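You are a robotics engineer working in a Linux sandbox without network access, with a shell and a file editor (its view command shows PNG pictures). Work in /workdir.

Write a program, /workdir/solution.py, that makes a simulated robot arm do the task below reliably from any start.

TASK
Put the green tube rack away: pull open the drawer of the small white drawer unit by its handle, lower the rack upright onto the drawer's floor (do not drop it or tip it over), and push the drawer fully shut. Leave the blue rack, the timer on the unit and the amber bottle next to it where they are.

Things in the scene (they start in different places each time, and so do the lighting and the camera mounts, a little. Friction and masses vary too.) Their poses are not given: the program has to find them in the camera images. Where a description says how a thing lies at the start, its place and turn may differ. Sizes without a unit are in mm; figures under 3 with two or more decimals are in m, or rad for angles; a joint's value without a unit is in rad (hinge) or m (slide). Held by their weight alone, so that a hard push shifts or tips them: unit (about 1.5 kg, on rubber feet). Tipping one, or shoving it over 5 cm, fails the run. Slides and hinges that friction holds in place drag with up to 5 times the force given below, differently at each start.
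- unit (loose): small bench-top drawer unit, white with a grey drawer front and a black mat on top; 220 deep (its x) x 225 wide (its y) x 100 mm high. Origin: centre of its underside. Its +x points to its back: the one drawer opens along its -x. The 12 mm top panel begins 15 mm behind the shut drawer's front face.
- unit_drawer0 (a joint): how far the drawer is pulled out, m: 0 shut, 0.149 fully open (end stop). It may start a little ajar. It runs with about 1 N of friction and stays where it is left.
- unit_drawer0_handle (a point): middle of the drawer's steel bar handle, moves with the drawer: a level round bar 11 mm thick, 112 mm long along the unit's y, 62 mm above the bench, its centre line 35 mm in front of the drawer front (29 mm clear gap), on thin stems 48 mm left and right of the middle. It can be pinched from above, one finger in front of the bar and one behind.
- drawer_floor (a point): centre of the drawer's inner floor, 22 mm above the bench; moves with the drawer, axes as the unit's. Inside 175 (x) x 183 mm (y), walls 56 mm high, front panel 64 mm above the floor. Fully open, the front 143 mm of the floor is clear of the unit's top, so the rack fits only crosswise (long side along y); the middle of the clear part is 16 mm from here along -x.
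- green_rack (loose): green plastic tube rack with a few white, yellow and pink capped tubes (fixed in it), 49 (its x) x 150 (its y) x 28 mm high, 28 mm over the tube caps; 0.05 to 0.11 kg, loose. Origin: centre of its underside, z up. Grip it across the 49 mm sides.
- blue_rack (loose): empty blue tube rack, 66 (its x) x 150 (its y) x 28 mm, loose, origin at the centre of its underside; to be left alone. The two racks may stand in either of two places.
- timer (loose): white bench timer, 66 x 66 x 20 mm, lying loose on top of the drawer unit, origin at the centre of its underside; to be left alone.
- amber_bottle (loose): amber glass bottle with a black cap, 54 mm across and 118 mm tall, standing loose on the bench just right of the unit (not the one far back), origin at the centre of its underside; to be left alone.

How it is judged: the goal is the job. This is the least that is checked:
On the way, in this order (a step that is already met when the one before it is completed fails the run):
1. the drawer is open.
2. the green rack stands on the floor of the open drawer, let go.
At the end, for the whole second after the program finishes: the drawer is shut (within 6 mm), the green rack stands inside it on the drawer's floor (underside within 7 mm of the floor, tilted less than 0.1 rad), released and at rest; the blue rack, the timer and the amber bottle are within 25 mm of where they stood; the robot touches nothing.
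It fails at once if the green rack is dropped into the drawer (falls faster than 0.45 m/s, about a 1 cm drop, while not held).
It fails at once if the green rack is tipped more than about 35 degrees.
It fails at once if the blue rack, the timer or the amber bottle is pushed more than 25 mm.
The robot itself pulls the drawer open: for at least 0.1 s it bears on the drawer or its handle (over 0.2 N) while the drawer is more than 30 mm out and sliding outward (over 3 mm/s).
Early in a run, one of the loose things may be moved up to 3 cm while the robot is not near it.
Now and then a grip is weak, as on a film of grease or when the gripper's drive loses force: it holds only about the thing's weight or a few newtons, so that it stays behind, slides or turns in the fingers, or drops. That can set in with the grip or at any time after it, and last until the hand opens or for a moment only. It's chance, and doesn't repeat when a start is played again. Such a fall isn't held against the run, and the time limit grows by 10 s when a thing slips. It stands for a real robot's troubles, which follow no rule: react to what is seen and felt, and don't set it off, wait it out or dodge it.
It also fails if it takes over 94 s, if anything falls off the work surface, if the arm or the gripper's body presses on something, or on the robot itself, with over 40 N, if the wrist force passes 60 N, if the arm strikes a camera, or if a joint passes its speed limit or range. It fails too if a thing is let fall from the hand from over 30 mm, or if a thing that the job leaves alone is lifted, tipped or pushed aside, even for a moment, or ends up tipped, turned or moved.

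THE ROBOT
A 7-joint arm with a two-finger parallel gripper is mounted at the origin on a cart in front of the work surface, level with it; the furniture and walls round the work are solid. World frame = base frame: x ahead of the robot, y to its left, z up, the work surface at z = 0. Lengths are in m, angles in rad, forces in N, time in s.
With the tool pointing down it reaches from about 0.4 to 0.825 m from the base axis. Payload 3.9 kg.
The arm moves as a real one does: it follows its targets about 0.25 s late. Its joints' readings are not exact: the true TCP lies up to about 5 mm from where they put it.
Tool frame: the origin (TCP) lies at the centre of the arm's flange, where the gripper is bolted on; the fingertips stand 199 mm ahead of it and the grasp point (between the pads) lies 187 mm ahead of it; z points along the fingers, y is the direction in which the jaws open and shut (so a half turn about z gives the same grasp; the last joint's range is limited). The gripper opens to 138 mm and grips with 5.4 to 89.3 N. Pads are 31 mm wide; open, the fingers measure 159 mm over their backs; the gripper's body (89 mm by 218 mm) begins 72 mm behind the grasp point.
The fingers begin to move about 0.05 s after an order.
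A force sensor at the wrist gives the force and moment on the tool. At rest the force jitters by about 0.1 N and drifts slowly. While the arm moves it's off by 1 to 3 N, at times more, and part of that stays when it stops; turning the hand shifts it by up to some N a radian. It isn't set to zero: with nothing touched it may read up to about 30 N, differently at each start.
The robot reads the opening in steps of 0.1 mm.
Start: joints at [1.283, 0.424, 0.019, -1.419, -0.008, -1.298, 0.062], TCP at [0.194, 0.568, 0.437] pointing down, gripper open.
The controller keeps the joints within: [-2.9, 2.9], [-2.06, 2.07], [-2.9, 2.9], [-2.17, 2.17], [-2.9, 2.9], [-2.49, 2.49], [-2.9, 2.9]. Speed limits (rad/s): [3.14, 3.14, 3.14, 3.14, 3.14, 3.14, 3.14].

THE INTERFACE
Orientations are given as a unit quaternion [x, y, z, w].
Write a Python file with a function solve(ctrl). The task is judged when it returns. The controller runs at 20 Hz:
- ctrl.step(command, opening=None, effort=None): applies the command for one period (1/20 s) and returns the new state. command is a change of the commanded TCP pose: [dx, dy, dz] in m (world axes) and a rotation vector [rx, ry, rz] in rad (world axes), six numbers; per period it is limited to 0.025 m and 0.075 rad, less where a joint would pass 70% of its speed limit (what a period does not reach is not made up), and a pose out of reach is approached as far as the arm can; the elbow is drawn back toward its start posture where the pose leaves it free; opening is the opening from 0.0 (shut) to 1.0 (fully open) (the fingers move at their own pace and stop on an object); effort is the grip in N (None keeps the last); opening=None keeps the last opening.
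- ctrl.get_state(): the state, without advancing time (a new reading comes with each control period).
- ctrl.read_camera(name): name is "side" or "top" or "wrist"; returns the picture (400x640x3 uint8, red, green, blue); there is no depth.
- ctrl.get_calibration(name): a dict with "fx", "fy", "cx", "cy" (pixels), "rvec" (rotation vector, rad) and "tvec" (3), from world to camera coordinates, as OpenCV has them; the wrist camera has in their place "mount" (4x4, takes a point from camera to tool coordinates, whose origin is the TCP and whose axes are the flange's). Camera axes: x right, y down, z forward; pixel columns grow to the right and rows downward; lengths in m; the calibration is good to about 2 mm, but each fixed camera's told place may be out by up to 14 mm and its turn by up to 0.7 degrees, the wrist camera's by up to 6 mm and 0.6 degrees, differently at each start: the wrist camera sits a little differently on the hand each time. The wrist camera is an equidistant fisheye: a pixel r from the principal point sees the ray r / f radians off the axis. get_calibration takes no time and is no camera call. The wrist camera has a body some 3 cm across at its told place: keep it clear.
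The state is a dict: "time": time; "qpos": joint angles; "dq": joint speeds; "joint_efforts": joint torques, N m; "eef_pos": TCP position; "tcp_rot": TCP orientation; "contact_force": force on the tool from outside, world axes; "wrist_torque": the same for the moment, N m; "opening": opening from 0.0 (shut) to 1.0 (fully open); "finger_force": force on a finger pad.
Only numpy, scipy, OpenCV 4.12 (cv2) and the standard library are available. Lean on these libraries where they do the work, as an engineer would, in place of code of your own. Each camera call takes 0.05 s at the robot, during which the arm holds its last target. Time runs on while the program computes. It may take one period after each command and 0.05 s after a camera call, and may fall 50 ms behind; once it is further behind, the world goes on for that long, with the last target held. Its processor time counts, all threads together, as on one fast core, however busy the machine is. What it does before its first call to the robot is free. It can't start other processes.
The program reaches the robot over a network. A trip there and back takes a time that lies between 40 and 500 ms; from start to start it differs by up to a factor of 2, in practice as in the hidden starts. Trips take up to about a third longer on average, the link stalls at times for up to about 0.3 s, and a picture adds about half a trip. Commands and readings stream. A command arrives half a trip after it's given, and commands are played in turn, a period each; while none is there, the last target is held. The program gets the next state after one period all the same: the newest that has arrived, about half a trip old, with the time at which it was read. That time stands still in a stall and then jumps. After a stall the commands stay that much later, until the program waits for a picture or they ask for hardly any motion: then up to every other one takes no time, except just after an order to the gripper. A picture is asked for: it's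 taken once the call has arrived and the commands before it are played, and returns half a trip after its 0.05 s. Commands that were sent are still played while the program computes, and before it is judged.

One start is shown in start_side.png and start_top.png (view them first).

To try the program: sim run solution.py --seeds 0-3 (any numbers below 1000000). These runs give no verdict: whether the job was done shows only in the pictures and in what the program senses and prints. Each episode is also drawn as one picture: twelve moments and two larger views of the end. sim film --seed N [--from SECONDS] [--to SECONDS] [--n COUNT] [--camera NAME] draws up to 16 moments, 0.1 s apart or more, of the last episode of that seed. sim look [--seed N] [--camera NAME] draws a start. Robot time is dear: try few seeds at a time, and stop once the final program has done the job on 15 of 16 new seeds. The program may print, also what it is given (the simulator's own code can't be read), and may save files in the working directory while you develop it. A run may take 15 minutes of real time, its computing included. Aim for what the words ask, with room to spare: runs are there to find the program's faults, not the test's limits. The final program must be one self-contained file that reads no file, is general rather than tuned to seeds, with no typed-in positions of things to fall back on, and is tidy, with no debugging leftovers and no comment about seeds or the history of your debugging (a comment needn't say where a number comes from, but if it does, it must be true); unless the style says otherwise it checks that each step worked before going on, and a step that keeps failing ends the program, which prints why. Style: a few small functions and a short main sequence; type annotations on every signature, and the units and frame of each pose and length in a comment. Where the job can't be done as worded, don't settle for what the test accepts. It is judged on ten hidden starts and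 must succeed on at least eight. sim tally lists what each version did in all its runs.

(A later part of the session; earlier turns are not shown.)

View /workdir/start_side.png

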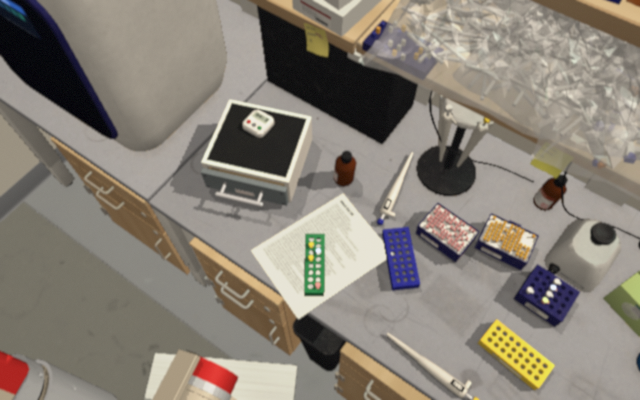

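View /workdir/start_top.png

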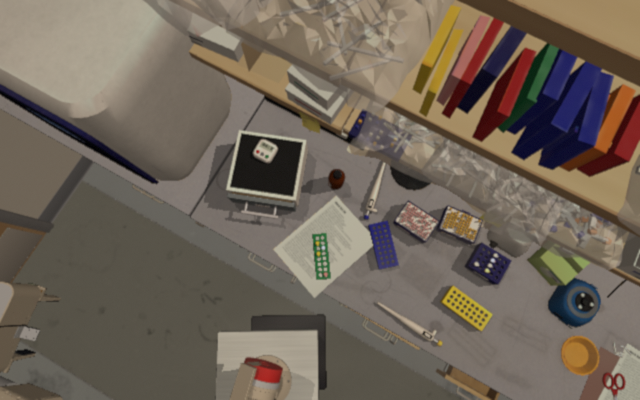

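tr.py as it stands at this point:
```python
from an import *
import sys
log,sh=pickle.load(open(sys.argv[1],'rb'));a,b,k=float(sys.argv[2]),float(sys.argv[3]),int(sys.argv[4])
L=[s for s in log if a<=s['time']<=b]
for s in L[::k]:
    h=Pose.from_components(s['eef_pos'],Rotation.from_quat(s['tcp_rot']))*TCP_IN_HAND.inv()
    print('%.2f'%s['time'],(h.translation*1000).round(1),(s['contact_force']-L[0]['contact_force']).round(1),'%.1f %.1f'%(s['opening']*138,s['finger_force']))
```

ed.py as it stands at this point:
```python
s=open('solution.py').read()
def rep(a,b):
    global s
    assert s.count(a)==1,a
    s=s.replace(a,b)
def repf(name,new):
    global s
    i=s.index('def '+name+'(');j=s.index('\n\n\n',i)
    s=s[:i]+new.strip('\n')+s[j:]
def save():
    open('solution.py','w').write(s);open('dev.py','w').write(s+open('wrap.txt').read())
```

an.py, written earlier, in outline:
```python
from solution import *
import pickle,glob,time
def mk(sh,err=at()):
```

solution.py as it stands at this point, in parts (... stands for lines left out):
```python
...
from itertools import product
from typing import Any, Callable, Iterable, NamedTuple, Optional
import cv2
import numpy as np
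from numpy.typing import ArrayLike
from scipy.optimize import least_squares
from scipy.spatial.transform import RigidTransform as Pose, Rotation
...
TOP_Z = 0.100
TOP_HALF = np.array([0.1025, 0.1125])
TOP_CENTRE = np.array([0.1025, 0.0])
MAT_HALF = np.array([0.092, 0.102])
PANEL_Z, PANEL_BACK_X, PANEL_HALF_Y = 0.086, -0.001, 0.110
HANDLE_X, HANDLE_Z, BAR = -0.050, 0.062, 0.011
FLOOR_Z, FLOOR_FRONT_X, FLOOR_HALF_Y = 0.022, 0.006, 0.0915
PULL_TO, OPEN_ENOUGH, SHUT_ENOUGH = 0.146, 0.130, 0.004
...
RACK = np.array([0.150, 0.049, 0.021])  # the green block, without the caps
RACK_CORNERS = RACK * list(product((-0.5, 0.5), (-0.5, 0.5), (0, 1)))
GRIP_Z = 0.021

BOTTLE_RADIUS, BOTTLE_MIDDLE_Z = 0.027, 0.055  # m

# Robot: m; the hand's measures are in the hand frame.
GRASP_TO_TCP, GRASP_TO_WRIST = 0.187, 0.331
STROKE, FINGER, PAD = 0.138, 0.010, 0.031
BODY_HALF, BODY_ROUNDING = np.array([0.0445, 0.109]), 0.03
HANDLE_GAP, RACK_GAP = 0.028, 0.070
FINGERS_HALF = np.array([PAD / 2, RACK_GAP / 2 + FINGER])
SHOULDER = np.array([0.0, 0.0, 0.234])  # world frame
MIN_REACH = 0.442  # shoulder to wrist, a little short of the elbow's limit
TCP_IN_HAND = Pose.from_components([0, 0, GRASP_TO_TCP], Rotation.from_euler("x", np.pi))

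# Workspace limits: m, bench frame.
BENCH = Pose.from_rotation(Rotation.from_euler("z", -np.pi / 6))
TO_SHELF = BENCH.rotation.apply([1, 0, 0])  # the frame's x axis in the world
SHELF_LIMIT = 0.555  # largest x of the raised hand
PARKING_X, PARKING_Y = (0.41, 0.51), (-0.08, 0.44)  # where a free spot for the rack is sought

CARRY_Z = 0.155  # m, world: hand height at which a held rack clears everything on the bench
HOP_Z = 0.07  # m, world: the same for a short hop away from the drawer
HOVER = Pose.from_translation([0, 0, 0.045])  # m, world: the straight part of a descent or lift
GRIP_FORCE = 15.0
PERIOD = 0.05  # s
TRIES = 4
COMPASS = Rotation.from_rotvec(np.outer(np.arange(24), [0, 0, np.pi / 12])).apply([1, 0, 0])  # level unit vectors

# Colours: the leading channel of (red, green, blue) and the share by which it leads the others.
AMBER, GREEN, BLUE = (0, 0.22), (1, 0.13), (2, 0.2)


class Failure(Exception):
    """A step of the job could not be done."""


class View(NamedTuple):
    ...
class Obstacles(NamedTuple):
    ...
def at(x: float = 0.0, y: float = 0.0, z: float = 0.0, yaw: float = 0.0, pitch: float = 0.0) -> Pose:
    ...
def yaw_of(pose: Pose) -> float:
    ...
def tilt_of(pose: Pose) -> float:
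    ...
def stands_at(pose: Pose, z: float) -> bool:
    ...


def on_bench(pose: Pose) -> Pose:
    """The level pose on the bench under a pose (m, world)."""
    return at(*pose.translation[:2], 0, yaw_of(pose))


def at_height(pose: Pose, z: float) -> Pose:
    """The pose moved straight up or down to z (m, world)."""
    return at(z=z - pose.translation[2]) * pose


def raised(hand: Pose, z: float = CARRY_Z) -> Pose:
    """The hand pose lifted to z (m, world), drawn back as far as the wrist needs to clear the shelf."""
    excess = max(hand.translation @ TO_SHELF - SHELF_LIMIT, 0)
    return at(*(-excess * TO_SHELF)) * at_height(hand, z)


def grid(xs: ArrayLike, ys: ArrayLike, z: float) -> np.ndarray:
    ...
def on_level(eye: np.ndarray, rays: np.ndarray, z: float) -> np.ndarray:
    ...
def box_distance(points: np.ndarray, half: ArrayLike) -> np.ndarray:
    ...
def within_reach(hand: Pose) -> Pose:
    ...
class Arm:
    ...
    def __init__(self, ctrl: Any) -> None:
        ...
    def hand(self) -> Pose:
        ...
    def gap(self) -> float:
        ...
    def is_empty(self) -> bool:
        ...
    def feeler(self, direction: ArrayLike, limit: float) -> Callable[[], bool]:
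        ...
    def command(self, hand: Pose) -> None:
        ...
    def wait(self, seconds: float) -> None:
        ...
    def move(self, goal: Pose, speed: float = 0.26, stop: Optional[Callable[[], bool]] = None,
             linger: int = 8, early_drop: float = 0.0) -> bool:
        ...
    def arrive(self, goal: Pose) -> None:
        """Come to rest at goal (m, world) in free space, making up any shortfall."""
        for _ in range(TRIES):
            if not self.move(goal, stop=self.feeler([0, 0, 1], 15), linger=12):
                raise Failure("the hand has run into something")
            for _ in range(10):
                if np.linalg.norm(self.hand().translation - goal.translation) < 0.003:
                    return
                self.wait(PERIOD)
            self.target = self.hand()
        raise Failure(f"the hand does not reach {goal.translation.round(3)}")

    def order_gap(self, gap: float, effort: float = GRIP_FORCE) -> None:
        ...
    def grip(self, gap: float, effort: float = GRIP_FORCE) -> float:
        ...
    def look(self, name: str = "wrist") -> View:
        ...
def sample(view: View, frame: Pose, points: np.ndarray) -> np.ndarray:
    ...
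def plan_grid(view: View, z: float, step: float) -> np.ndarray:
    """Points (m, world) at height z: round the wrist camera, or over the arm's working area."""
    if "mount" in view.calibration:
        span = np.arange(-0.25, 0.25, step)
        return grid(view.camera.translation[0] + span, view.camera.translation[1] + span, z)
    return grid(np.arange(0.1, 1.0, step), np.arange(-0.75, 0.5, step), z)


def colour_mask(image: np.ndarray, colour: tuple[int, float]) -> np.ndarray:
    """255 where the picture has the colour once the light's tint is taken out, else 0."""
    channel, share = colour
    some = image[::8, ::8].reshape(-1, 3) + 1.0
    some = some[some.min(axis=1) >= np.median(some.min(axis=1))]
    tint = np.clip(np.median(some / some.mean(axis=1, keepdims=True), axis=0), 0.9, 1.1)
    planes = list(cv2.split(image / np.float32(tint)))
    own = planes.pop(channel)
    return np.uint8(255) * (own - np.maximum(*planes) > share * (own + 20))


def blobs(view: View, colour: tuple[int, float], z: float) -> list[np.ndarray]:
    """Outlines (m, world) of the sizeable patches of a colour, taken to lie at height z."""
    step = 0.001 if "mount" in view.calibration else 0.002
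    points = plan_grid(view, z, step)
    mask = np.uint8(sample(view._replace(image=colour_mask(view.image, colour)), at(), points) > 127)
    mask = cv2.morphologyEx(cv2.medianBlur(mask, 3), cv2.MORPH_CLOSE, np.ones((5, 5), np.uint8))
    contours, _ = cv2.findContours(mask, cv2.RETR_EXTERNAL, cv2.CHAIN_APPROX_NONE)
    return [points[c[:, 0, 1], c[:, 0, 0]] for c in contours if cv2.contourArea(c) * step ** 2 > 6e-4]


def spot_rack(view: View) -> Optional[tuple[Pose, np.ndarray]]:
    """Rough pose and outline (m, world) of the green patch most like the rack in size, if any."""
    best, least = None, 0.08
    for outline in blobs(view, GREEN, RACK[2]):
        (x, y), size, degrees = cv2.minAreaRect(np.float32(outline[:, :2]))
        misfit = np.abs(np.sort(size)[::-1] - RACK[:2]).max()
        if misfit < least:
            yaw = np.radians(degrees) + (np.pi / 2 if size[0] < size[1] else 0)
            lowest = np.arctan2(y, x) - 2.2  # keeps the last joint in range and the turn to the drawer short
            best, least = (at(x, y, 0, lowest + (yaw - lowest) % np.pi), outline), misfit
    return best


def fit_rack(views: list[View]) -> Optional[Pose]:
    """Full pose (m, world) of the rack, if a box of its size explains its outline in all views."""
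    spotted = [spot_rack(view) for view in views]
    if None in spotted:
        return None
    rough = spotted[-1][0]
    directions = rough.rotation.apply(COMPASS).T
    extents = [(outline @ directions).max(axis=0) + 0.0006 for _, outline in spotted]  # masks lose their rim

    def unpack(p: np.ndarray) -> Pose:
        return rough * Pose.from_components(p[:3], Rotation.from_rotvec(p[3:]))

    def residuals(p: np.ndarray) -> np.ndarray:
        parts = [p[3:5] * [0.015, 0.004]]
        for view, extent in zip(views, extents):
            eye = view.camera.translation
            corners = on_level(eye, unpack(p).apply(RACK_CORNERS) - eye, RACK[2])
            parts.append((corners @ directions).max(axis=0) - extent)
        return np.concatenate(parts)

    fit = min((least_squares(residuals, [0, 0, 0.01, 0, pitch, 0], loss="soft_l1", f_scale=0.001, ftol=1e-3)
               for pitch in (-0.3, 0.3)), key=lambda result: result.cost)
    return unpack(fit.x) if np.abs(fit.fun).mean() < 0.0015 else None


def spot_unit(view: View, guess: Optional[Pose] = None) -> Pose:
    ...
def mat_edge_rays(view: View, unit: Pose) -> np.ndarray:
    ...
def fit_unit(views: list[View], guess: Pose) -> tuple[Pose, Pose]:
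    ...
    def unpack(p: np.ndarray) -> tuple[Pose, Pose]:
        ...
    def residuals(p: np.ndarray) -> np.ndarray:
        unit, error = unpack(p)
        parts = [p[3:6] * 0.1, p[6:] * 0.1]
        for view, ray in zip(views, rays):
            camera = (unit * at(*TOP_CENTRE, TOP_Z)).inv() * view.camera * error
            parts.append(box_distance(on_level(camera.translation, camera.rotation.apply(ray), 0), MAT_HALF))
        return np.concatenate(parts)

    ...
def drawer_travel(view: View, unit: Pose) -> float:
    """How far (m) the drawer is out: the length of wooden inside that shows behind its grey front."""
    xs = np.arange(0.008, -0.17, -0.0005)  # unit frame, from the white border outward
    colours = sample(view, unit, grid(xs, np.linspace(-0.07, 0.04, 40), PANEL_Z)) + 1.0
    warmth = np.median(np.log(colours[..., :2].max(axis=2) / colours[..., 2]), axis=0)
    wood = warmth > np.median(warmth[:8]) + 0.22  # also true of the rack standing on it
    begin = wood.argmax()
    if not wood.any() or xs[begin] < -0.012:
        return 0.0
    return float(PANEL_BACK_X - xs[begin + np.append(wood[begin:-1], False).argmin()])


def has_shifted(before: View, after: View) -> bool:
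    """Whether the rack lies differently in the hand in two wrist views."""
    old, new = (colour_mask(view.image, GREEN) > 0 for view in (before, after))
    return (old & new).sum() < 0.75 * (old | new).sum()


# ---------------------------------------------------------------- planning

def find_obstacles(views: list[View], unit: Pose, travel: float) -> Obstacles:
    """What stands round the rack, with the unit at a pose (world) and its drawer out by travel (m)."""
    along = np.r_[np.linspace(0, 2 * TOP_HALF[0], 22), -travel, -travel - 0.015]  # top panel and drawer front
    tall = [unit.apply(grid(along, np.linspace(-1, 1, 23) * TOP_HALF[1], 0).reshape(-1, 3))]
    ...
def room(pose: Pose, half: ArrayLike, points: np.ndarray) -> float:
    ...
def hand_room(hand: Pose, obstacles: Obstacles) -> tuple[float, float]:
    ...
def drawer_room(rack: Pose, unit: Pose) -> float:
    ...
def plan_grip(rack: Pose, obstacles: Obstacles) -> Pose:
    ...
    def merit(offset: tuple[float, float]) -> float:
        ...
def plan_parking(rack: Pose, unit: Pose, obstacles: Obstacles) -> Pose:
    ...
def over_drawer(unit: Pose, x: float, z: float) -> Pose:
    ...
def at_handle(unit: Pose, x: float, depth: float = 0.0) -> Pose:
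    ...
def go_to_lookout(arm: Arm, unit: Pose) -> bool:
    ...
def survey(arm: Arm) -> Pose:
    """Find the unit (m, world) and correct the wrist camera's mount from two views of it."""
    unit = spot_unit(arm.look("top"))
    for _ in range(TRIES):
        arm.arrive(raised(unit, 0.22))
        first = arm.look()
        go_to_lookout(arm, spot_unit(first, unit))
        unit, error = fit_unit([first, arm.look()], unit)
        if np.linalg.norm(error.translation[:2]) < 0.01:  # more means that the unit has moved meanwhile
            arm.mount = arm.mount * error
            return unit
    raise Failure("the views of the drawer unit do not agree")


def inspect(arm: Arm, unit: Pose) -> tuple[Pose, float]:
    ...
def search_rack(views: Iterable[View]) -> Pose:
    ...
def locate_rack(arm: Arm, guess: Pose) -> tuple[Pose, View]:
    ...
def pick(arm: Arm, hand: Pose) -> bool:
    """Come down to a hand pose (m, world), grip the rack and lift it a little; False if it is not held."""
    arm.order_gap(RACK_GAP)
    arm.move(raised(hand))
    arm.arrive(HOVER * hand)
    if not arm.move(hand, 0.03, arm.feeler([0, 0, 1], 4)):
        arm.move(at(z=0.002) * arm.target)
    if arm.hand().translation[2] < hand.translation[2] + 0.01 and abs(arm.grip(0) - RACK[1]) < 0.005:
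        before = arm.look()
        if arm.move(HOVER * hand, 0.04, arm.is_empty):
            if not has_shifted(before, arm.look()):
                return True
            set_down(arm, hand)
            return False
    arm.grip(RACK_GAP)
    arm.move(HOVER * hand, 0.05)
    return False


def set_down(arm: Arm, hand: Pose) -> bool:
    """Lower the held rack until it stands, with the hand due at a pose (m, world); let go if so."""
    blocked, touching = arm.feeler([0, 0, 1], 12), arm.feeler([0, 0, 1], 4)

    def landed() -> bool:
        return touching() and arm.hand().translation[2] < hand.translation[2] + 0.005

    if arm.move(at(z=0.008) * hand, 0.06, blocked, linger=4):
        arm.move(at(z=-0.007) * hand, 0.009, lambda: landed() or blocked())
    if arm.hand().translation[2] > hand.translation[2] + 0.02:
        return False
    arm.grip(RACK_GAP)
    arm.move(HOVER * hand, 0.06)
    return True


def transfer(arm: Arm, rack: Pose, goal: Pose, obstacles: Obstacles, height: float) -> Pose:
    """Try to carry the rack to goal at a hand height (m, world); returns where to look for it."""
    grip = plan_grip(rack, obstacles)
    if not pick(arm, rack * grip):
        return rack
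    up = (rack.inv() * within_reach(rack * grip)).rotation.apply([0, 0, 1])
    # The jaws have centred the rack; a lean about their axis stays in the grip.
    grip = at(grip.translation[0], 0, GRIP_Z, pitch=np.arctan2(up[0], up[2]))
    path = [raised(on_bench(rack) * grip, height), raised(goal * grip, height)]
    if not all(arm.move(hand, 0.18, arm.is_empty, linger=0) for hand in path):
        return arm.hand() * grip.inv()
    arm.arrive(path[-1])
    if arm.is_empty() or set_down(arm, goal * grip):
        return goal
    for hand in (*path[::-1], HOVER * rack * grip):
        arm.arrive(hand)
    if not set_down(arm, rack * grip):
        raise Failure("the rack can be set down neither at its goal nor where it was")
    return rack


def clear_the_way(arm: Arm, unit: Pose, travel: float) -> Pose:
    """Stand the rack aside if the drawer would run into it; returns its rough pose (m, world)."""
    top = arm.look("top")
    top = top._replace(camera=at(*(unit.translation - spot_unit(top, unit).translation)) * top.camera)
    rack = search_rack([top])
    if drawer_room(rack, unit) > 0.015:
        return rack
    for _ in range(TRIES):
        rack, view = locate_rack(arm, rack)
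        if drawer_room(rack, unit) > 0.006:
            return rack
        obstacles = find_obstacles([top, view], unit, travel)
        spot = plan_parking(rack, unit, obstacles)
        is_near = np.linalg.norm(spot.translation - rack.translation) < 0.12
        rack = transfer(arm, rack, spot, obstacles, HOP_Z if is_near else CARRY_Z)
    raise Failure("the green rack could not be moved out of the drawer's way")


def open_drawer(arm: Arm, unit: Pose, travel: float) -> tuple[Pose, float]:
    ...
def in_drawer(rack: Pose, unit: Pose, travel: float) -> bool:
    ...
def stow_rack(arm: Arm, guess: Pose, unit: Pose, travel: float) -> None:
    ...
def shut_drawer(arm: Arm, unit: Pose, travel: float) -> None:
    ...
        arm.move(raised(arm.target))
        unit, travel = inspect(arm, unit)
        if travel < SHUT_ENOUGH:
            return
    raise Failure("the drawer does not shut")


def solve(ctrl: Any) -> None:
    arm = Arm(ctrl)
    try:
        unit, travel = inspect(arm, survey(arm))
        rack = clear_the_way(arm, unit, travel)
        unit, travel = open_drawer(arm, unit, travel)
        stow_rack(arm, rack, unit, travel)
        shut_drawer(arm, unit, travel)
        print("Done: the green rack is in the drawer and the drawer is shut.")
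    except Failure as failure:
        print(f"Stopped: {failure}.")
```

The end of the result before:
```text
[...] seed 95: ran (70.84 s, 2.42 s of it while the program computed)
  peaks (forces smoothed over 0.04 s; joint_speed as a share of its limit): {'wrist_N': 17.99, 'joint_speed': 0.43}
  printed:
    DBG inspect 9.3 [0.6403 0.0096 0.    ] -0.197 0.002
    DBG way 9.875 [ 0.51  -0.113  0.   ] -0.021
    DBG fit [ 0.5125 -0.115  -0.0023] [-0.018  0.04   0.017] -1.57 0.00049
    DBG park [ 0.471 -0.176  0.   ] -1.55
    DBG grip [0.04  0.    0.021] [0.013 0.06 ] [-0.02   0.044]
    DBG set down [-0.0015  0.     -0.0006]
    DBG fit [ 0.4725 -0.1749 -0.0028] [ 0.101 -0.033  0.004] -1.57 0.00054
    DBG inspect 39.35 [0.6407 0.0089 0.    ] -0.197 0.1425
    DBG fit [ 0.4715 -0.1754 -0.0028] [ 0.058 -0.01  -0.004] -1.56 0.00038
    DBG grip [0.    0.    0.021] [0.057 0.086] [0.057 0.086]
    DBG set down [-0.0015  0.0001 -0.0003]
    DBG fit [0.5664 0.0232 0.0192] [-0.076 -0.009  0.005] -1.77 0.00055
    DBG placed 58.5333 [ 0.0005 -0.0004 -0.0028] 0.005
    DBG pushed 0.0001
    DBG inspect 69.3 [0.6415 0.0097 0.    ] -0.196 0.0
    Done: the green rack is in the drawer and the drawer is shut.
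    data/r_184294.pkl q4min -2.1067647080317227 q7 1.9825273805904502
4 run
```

```bash
cd /workdir; python3 tr.py data/r_222661.pkl 35.5 40.5 3
```

```text
35.53 [460.5  73.7 154.2] [0. 0. 0.] 47.9 15.0
35.68 [460.5  73.7 153.4] [0.2 0.3 0.4] 47.9 15.0
35.83 [460.6  73.7 151.3] [0.2 0.2 0.2] 47.9 15.0
35.98 [461.   73.8 147.5] [-0.3 -0.1  1. ] 47.9 15.0
36.13 [460.9  73.5 137. ] [ 0.4 -0.   0.1] 47.9 15.0
36.28 [460.8  73.  124.7] [-0.6  0.4  0.8] 47.9 15.0
36.43 [460.7  73.4 111.2] [ 0.4  0.6 -0. ] 47.9 15.0
36.58 [460.6  73.6  97.4] [-0.4 -0.1  0.1] 47.9 15.0
36.73 [460.6  73.7  84.2] [-0.3  0.5  0.3] 47.9 15.0
36.88 [460.5  73.7  72.2] [0.9 0.2 0. ] 47.9 15.0
37.03 [460.5  73.7  62.5] [ 0.4 -0.1 -0. ] 47.9 15.0
37.18 [460.4  73.7  55.6] [-0.3  0.4 -0.1] 47.9 15.0
37.33 [460.4  73.7  52.1] [-0.1  0.4 -0.3] 47.9 15.0
37.48 [460.4  73.7  50.6] [-0.1 -0.4  0.3] 47.9 15.0
37.62 [460.4  73.8  49.7] [ 0.1 -0.1  0.6] 47.9 15.0
37.78 [460.4  73.8  48.6] [ 0.1 -0.2  0.4] 47.9 15.0
37.92 [460.4  73.8  47.2] [-0.2 -0.1  0.2] 47.9 15.0
38.08 [460.4  73.7  45.3] [-0.  -0.2 -0.1] 47.9 15.0
38.23 [460.4  73.6  43.2] [-0.2  0.1  0.2] 47.9 15.0
38.38 [460.4  73.6  41.5] [-0.6 -0.1  2.6] 47.9 15.0
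38.52 [460.5  73.6  39.5] [-0.3 -0.2  2.4] 47.8 15.0
38.68 [460.5  73.7  37.7] [-0.1  0.2  2.7] 47.8 15.0
38.83 [460.5  73.7  36.4] [0.1 0.2 2.5] 47.8 15.0
38.98 [460.5  73.7  35.5] [-0.   0.2  2.9] 47.8 15.0
39.12 [460.5  73.7  35.2] [-0.1 -0.2  2.7] 47.8 15.0
39.28 [460.5  73.7  35.1] [ 0.1 -0.3  2. ] 48.0 0.0
39.42 [457.5  73.9  35. ] [-4.3 -0.   7.7] 67.7 3.9
39.58 [457.9  74.1  35. ] [-3.1  0.4  6.5] 69.9 2.7
39.73 [457.9  74.   35. ] [-3.   0.7  6.7] 69.9 3.0
39.88 [457.9  74.1  35. ] [-3.4  0.   7.1] 69.9 3.3
40.02 [457.9  74.1  35. ] [-3.5  0.   7.5] 69.9 3.5
40.18 [457.9  74.1  35.1] [-0.1  0.2  4.6] 70.0 1.9
40.33 [455.4  73.3  40.3] [0.  0.  1.1] 70.0 0.0
40.48 [456.2  73.7  54. ] [-0.2  0.6  0.5] 70.0 0.0
```

```bash
cd /workdir; python3 - <<'E'
from ed import *
repf('set_down','''
def set_down(arm: Arm, hand: Pose) -> bool:
    """Lower the rack until it stands, with the hand due at a pose (m, world), and let go.

    False if it meets something well above that; it is then still held.
    """
    blocked, touching = arm.feeler([0, 0, 1], 12), arm.feeler([0, 0, 1], 4)

    def landed() -> bool:
        return blocked() or (touching() and arm.hand().translation[2] < hand.translation[2] + 0.005)

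    if arm.move(at(z=0.008) * hand, 0.06, lambda: blocked() or arm.is_empty(), linger=4):
        arm.move(at(z=-0.005) * hand, 0.008, landed)
    if arm.hand().translation[2] > hand.translation[2] + 0.02 and not arm.is_empty():
        return False
    arm.grip(RELEASE_GAP)
    arm.move(HOVER * hand, 0.05)
    return True


def put_back(arm: Arm, hand: Pose) -> None:
    """Set the rack down again at the hand pose (m, world) at which it was gripped."""
    if not set_down(arm, hand):
        raise Failure("the green rack cannot be set down where it was")
''')
rep('''            set_down(arm, hand)
''','''            put_back(arm, hand)
''')
rep('''    if not set_down(arm, rack * grip):
        raise Failure("the rack can be set down neither at its goal nor where it was")
''','''    put_back(arm, rack * grip)
''')
rep('HANDLE_GAP, RACK_GAP = 0.028, 0.070','HANDLE_GAP, RACK_GAP, RELEASE_GAP = 0.028, 0.070, 0.064')
rep('GRIP_FORCE = 15.0','GRIP_FORCE = 15.0  # N')
rep('''def at_height(pose: Pose, z: float) -> Pose:
    """The pose moved straight up or down to z (m, world)."""
    return at(z=z - pose.translation[2]) * pose


''','')
rep('at(*(-excess * TO_SHELF)) * at_height(hand, z)','at(*(-excess * TO_SHELF[:2]), z - hand.translation[2]) * hand')
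rep('parts = [p[3:5] * [0.015, 0.004]]','parts = [p[3:5] * [0.015, 0.004]]  # in doubt, level')
rep('parts = [p[3:6] * 0.1, p[6:] * 0.1]','parts = [p[3:] * 0.1]  # in doubt, the mount as told')
rep('''    top = arm.look("top")
''','''    top = arm.look("top")  # its told place is corrected by where it sees the unit
''')
rep('''def solve(ctrl: Any) -> None:
''','''def solve(ctrl: Any) -> None:
    """Do the job, or print why it was given up."""
''')
save()
E
grep -c DBG solution.py; sim run solution.py --seeds 2000-2007 | tee f1.txt
```

```text
0
seed 2000: ran (28.77 s, 1.95 s of it while the program computed)
  peaks (forces smoothed over 0.04 s; joint_speed as a share of its limit): {'wrist_N': 5.96, 'joint_speed': 0.42}
  printed:
    Stopped: the pose of the green rack cannot be made out.
seed 2001: ran (54.98 s, 2.25 s of it while the program computed)
  peaks (forces smoothed over 0.04 s; joint_speed as a share of its limit): {'wrist_N': 14.09, 'joint_speed': 0.5}
  printed:
    Done: the green rack is in the drawer and the drawer is shut.
seed 2002: ran (54.39 s, 2.15 s of it while the program computed)
  peaks (forces smoothed over 0.04 s; joint_speed as a share of its limit): {'wrist_N': 8.08, 'joint_speed': 0.56}
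  printed:
    Done: the green rack is in the drawer and the drawer is shut.
seed 2003: ran (54.2 s, 2.17 s of it while the program computed)
  peaks (forces smoothed over 0.04 s; joint_speed as a share of its limit): {'wrist_N': 15.94, 'joint_speed': 0.56}
  printed:
    Done: the green rack is in the drawer and the drawer is shut.
seed 2004: ran (72.37 s, 2.73 s of it while the program computed)
  peaks (forces smoothed over 0.04 s; joint_speed as a share of its limit): {'wrist_N': 21.85, 'joint_speed': 0.42}
  printed:
    Done: the green rack is in the drawer and the drawer is shut.
seed 2005: ran (52.89 s, 2.05 s of it while the program computed)
  peaks (forces smoothed over 0.04 s; joint_speed as a share of its limit): {'wrist_N': 16.16, 'joint_speed': 0.42}
  printed:
    Done: the green rack is in the drawer and the drawer is shut.
seed 2006: ran (53.39 s, 2.19 s of it while the program computed)
  peaks (forces smoothed over 0.04 s; joint_speed as a share of its limit): {'wrist_N': 14.51, 'joint_speed': 0.55}
  printed:
    Done: the green rack is in the drawer and the drawer is shut.
seed 2007: ran (54.56 s, 2.11 s of it while the program computed)
  peaks (forces smoothed over 0.04 s; joint_speed as a share of its limit): {'wrist_N': 11.75, 'joint_speed': 0.42}
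  printed:
    Done: the green rack is in the drawer and the drawer is shut.
seed 2000 drawn, picture: /workdir/pics/film_45_2000.png
seed 2001 drawn, picture: /workdir/pics/film_45_2001.png
seed 2002 drawn, picture: /workdir/pics/film_45_2002.png
seed 2003 drawn, picture: /workdir/pics/film_45_2003.png
seed 2004 drawn, picture: /workdir/pics/film_45_2004.png
seed 2005 drawn, picture: /workdir/pics/film_45_2005.png
seed 2006 drawn, picture: /workdir/pics/film_45_2006.png
seed 2007 drawn, picture: /workdir/pics/film_45_2007.png
8 run
```

```bash
cd /workdir; F=$(sim run dev.py --seeds 2000 | grep -o 'data/r_[0-9]*.pkl'); echo $F; cat > a5.py <<'E'
from an import *
import traced,sys
sh=pickle.load(open(sys.argv[1],'rb'))[1];w=[s for s in sh if s[0]=='wrist']
u,e=fit_unit([mk(w[0]),mk(w[1])],spot_unit(mk(sh[0])));print(e.translation)
def paint(im):
    o=im//2
    for c in (AMBER,GREEN,BLUE):o[colour_mask(im,c)>0,c[0]]=255
    return o
for s in w[4:]:traced.fit_rack([mk(s,e)])
cv2.imwrite('m.png',np.hstack([np.vstack([w[i][1],paint(w[i][1])]) for i in (4,6,-1)])[...,::-1])
E
python3 a5.py $F
```

View /workdir/m.png

```text
data/r_132069.pkl
[ 0.00192153 -0.00036194  0.00472728]
DBG fit [ 0.3488 -0.3716 -0.0299] [-0.184 -0.248  0.016] -2.72 0.00188
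DBG fit [ 0.3483 -0.3705 -0.0292] [-0.192 -0.226  0.027] -2.72 0.002
DBG fit [ 0.3487 -0.3703 -0.0278] [-0.168 -0.178  0.022] -2.71 0.00205
DBG fit [ 0.3489 -0.371  -0.0274] [-0.096 -0.189  0.04 ] -2.73 0.00197
DBG fit [ 0.3496 -0.3711 -0.0242] [-0.079 -0.239  0.036] -2.72 0.00221
DBG fit [ 0.3496 -0.3705 -0.0255] [-0.182 -0.225  0.016] -2.72 0.00189
DBG fit [ 0.3495 -0.3713 -0.0208] [-0.071 -0.302  0.029] -2.71 0.0022
DBG fit [ 0.3495 -0.37   -0.0231] [-0.183 -0.233  0.016] -2.71 0.00212
```

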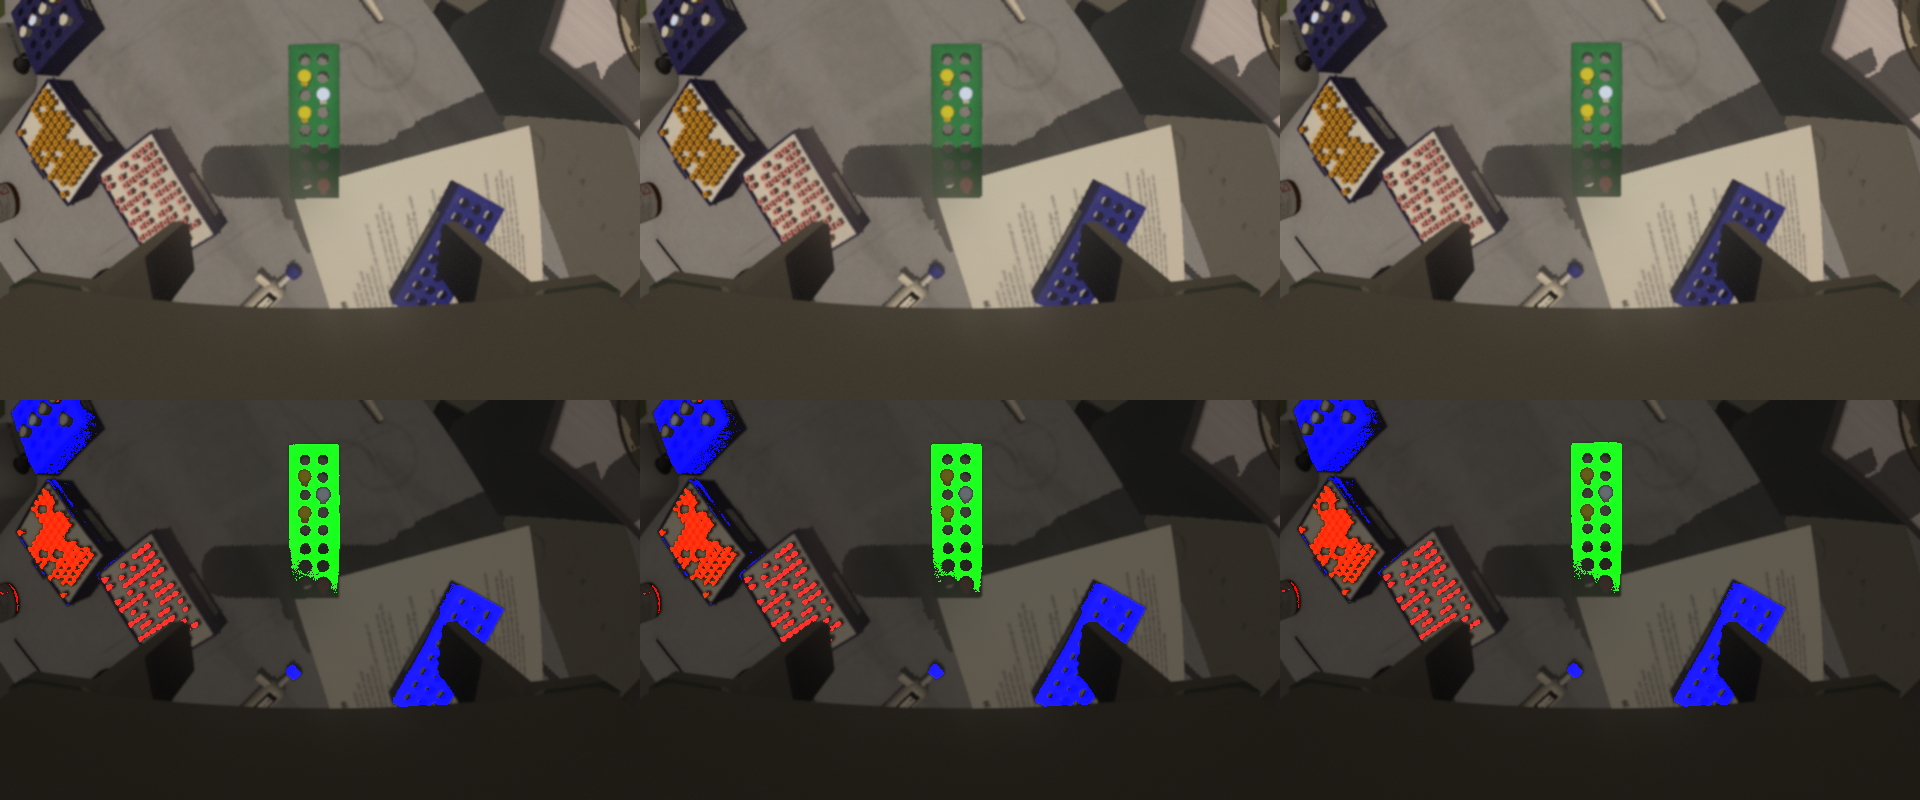

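```bash
cd /workdir; python3 - <<'E'
from ed import *
rep('(2, 0.2)\n','(2, 0.2)\nPALE_GREENS = ((1, 0.08), (1, 0.04))  # the rack in shadow behind glare on the lens\n')
rep('def spot_rack(view: View)','def spot_rack(view: View, green: Colour = GREEN)')
rep('blobs(view, GREEN, RACK[2])','blobs(view, green, RACK[2])')
import ed
ed.s=ed.s.replace('colour: tuple[int, float]','colour: Colour')
rep('AMBER, GREEN, BLUE =','Colour = tuple[int, float]\nAMBER, GREEN, BLUE =')
rep('''def fit_rack(views: list[View]) -> Optional[Pose]:
    """Full pose (m, world) of the rack, if a box of its size explains its outline in all views."""
    spotted = [spot_rack(view) for view in views]
    if None in spotted:
        return None''','''def fit_box(views: list[View], green: Colour) -> tuple[float, Optional[Pose]]:
    """Mean misfit (m) and pose (m, world) of a box of the rack's size fitted to the green outlines."""
    spotted = [spot_rack(view, green) for view in views]
    if None in spotted:
        return np.inf, None''')
rep('''    return unpack(fit.x) if np.abs(fit.fun).mean() < 0.0015 else None
''','''    return np.abs(fit.fun).mean() if fit.x[2] > -0.012 else np.inf, unpack(fit.x)  # not under the bench


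def fit_rack(views: list[View]) -> Optional[Pose]:
    """Full pose (m, world) of the rack, if some shade of green gives an outline that fits it."""
    best, least = None, 0.0015
    for green in (GREEN, *PALE_GREENS):
        misfit, rack = fit_box(views, green)
        if misfit < least:
            best, least = rack, misfit
        if least < 0.0007:
            break
    return best
''')
rep('''    planes = list(cv2.split(image / np.float32(tint)))''','''    planes = list(cv2.split(cv2.medianBlur(image, 3) / np.float32(tint)))''')
repf('has_shifted','''
def has_shifted(before: View, after: View) -> bool:
    """Whether the rack has moved in the hand: much of it in one wrist view is not green in the other."""
    old, new = (colour_mask(view.image, GREEN) > 0 for view in (before, after))
    pale_old, pale_new = (colour_mask(view.image, PALE_GREENS[-1]) > 0 for view in (before, after))
    return (old & ~pale_new | new & ~pale_old).sum() > 0.22 * (pale_old | pale_new).sum()
''')
rep('''    for _ in range(TRIES):
        above = raised(on_bench(guess) * at(-0.07), 0.2)''','''    for sideways in (0, 0.07, -0.07, 0):  # m, rack frame: from elsewhere, glare and shadow fall differently
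        above = raised(on_bench(guess) * at(-0.07, sideways), 0.2)''')
save()
E
cat > a6.py <<'E'
from an import *
yy,xx=np.mgrid[:400,:640]
def haze(v,a,c=(320,150)):
    w=(a*np.exp(-((xx-c[0])**2+(yy-c[1])**2)/(2*80**2)))[...,None]
    return v._replace(image=np.uint8(v.image*(1-w)+w*np.percentile(v.image.reshape(-1,3),75,axis=0).mean()))
for fn in sorted(glob.glob('data/r_*')):
    sh=pickle.load(open(fn,'rb'))[1];w=[s for s in sh if s[0]=='wrist']
    u,e=fit_unit([mk(w[0]),mk(w[1])],spot_unit(mk(sh[0])));V=[mk(s,e) for s in w]
    out=[fn[7:13]]
    for i in (2,3):
        out.append([round(1000*drawer_travel(haze(V[i],a),fit_unit([haze(V[i],a)],u)[0])) for a in (0,.2,.35)])
    k=[i for i,s in enumerate(w) if i>3 and s[3]['opening']>.9]
    if k:
        r=[fit_rack([haze(V[k[0]],a)]) for a in (0,.2,.35)]
        out.append([None if x is None else (x.translation*1000).round().astype(int).tolist() for x in r])
    h=[i for i,s in enumerate(w) if abs(s[3]['opening']-.347)<.02]
    if len(h)>1:out.append([bool(has_shifted(haze(V[h[0]],a),haze(V[h[1]],a))) for a in (0,.35)])
    print(*out)
E
python3 a6.py
```

```text
131354 [20, 20, 20] [143, 142, 143] [[376, -295, -1], [377, -295, -2], [377, -295, -1]] [False, False]
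132069 [9, 9, 9] [144, 144, 144] [[358, -373, -4], [357, -370, -1], [356, -370, -4]]
149281 [4, 3, 3] [141, 141, 142] [[329, -424, 0], [329, -425, -1], [329, -425, -1]]
153777 [15, 15, 15] [144, 144, 144] [[468, -306, -1], [468, -306, -3], [468, -306, -3]]
154637 [12, 12, 12] [142, 142, 142] [[435, -256, -4], [435, -256, -4], [435, -256, -5]] [False, False]
173068 [15, 15, 14] [143, 143, 24] [[588, -203, -2], [588, -203, -2], [588, -203, -2]]
174888 [8, 8, 8] [144, 144, 144]
175074 [11, 11, 11] [143, 144, 144] [[523, -184, -3], [524, -184, -3], [524, -184, -4]]
176853 [27, 27, 26] [143, 143, 142] [[564, -140, -2], [563, -141, 2], [564, -140, 1]]
183556 [0, 0, 0] [143, 143, 143] [[422, -398, -3], [422, -398, -4], [422, -399, -6]] [False, False]
Traceback (most recent call last):
  File "/workdir/a6.py", line 11, in <module>
    out.append([round(1000*drawer_travel(haze(V[i],a),fit_unit([haze(V[i],a)],u)[0])) for a in (0,.2,.35)])
                                                      ~~~~~~~~^^^^^^^^^^^^^^^^^^
  File "/workdir/solution.py", line 382, in fit_unit
    rough = [spot_unit(view, guess) for view in views]
             ~~~~~~~~~^^^^^^^^^^^^^
  File "/workdir/solution.py", line 359, in spot_unit
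    raise Failure("the drawer unit is not to be seen")
solution.Failure: the drawer unit is not to be seen
```

```bash
cd /workdir; head -5 a6.py > a7.py; cat >> a7.py <<'E'
for fn in sorted(glob.glob('data/r_*')):
    sh=pickle.load(open(fn,'rb'))[1];w=[s for s in sh if s[0]=='wrist']
    u,e=fit_unit([mk(w[0]),mk(w[1])],spot_unit(mk(sh[0])));out=[fn[7:13]]
    for s in [w[2]]+[s for s in w if .14<s[3]['opening']<.2][:1]+[s for s in w if s[3]['opening']<.02][-1:]:
        v=mk(s,e);U=fit_unit([v],u)[0];t=drawer_travel(v,U);xs=np.arange(0.008,-0.17,-0.0005);o=[]
        for a in (0,.35):
            c=sample(haze(v,a),U,grid(xs,np.linspace(-.07,.04,40),PANEL_Z))+1.
            W=np.median(np.log(c[...,:2].max(2)/c[...,2]),0);W-=np.median(W[:8])
            k=(xs<-.004)&(xs>-t+.002)
            o+=[W[k].min() if k.any() else W[abs(xs)<.004].max(),W[(xs<-t-.005)&(xs>-t-.011)].max()]
        out.append('| t%3.0f wood %.2f/%.2f panel %.2f/%.2f'%(t*1e3,o[0],o[2],o[1],o[3]))
    print(*out)
E
python3 a7.py
```

```text
131354 | t 20 wood 0.42/0.27 panel -0.01/-0.01 | t143 wood 0.50/0.35 panel 0.04/0.03 | t  0 wood 0.03/0.02 panel 0.04/0.03
132069 | t  9 wood 0.49/0.35 panel 0.03/0.01 | t144 wood 0.46/0.35 panel 0.03/0.04
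149281 | t  4 wood 0.41/0.24 panel -0.11/-0.07 | t141 wood 0.41/0.25 panel -0.10/-0.06 | t  0 wood 0.01/0.01 panel -0.10/-0.07
153777 | t 15 wood 0.61/0.38 panel 0.10/0.07 | t144 wood 0.52/0.37 panel 0.11/0.10 | t  0 wood 0.10/0.07 panel 0.10/0.08
154637 | t 12 wood 0.39/0.23 panel -0.12/-0.09 | t142 wood 0.42/0.30 panel -0.13/-0.11 | t  0 wood 0.00/0.00 panel -0.12/-0.10
173068 | t 15 wood 0.43/0.27 panel -0.07/-0.05 | t143 wood 0.29/0.22 panel -0.08/-0.04 | t  0 wood -0.00/-0.00 panel -0.08/-0.06
174888 | t  8 wood 0.51/0.36 panel 0.03/0.02 | t144 wood 0.46/0.28 panel 0.04/0.05 | t  0 wood 0.08/0.05 panel 0.03/0.01
175074 | t 11 wood 0.50/0.30 panel -0.03/-0.03 | t143 wood 0.39/0.30 panel -0.04/-0.03 | t  0 wood 0.03/0.02 panel -0.04/-0.03
176853 | t 27 wood 0.38/0.23 panel -0.08/-0.07 | t143 wood 0.40/0.27 panel -0.07/-0.03 | t  0 wood 0.00/-0.00 panel -0.10/-0.08
183556 | t  0 wood 0.12/0.07 panel -0.08/-0.06 | t143 wood 0.28/0.26 panel -0.07/-0.04 | t  0 wood 0.00/0.00 panel -0.08/-0.06
184294 | t  2 wood 0.47/0.34 panel 0.00/0.00 | t143 wood 0.46/0.36 panel 0.01/0.00 | t  0 wood 0.02/0.02 panel 0.00/0.01
195081 | t 19 wood 0.30/0.22 panel -0.02/-0.02 | t144 wood 0.28/0.23 panel -0.03/-0.02 | t  0 wood 0.03/0.02 panel -0.02/-0.02
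202510 | t 10 wood 0.42/0.32 panel 0.03/0.01 | t142 wood 0.42/0.34 panel 0.01/0.02 | t  0 wood 0.04/0.03 panel 0.03/0.01
211102 | t 23 wood 0.42/0.33 panel 0.01/0.01 | t143 wood 0.37/0.32 panel 0.02/0.02 | t  0 wood 0.01/0.01 panel 0.00/0.00
218286 | t  7 wood 0.40/0.28 panel -0.11/-0.07 | t143 wood 0.35/0.26 panel -0.10/-0.08 | t  0 wood 0.00/0.00 panel -0.11/-0.08
222661 | t 11 wood 0.55/0.38 panel 0.02/0.02 | t142 wood 0.47/0.38 panel 0.03/0.03 | t  0 wood 0.08/0.06 panel 0.03/0.02
225054 | t 13 wood 0.45/0.26 panel -0.01/-0.01 | t143 wood 0.44/0.29 panel -0.01/0.00
231062 | t 28 wood 0.62/0.36 panel 0.06/0.05 | t143 wood 0.55/0.40 panel 0.06/0.05 | t  0 wood 0.08/0.06 panel 0.07/0.05
234889 | t  3 wood 0.55/0.35 panel 0.03/0.02 | t144 wood 0.45/0.35 panel 0.04/0.03 | t  0 wood 0.03/0.03 panel 0.03/0.03
```

```bash
cd /workdir; python3 - <<'E'
from ed import *
rep('warmth[:8]) + 0.22','warmth[:8]) + 0.18')
save()
E
sim run solution.py --seeds 2000 | grep -v printed;  sim run solution.py --seeds 3000-3007 > f1.txt; grep -v printed f1.txt
```

```text
seed 2000: ran (54.99 s, 2.26 s of it while the program computed)
  peaks (forces smoothed over 0.04 s; joint_speed as a share of its limit): {'wrist_N': 18.86, 'joint_speed': 0.42}
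    Done: the green rack is in the drawer and the drawer is shut.
seed 2000 drawn, picture: /workdir/pics/film_47_2000.png
1 run
seed 3000: ran (53.87 s, 2.1 s of it while the program computed)
  peaks (forces smoothed over 0.04 s; joint_speed as a share of its limit): {'wrist_N': 13.59, 'joint_speed': 0.42}
    Done: the green rack is in the drawer and the drawer is shut.
seed 3001: ran (53.97 s, 2.07 s of it while the program computed)
  peaks (forces smoothed over 0.04 s; joint_speed as a share of its limit): {'wrist_N': 10.98, 'joint_speed': 0.43}
    Done: the green rack is in the drawer and the drawer is shut.
seed 3002: ran (72.72 s, 2.69 s of it while the program computed)
  peaks (forces smoothed over 0.04 s; joint_speed as a share of its limit): {'wrist_N': 15.27, 'joint_speed': 0.4}
    Done: the green rack is in the drawer and the drawer is shut.
seed 3003: ran (54.08 s, 2.09 s of it while the program computed)
  peaks (forces smoothed over 0.04 s; joint_speed as a share of its limit): {'wrist_N': 15.43, 'joint_speed': 0.53}
    Done: the green rack is in the drawer and the drawer is shut.
seed 3004: ran (53.2 s, 2.08 s of it while the program computed)
  peaks (forces smoothed over 0.04 s; joint_speed as a share of its limit): {'wrist_N': 15.21, 'joint_speed': 0.42}
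    Done: the green rack is in the drawer and the drawer is shut.
seed 3005: ran (75.77 s, 2.38 s of it while the program computed)
  peaks (forces smoothed over 0.04 s; joint_speed as a share of its limit): {'wrist_N': 28.06, 'joint_speed': 0.5}
    Done: the green rack is in the drawer and the drawer is shut.
seed 3006: ran (70.35 s, 2.4 s of it while the program computed)
  peaks (forces smoothed over 0.04 s; joint_speed as a share of its limit): {'wrist_N': 21.76, 'joint_speed': 0.53}
    Done: the green rack is in the drawer and the drawer is shut.
seed 3007: ran (52.82 s, 2.09 s of it while the program computed)
  peaks (forces smoothed over 0.04 s; joint_speed as a share of its limit): {'wrist_N': 12.12, 'joint_speed': 0.42}
    Done: the green rack is in the drawer and the drawer is shut.
seed 3000 drawn, picture: /workdir/pics/film_55_3000.png
seed 3001 drawn, picture: /workdir/pics/film_55_3001.png
seed 3002 drawn, picture: /workdir/pics/film_55_3002.png
seed 3003 drawn, picture: /workdir/pics/film_55_3003.png
seed 3004 drawn, picture: /workdir/pics/film_55_3004.png
seed 3005 drawn, picture: /workdir/pics/film_55_3005.png
seed 3006 drawn, picture: /workdir/pics/film_55_3006.png
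seed 3007 drawn, picture: /workdir/pics/film_55_3007.png
8 run
```

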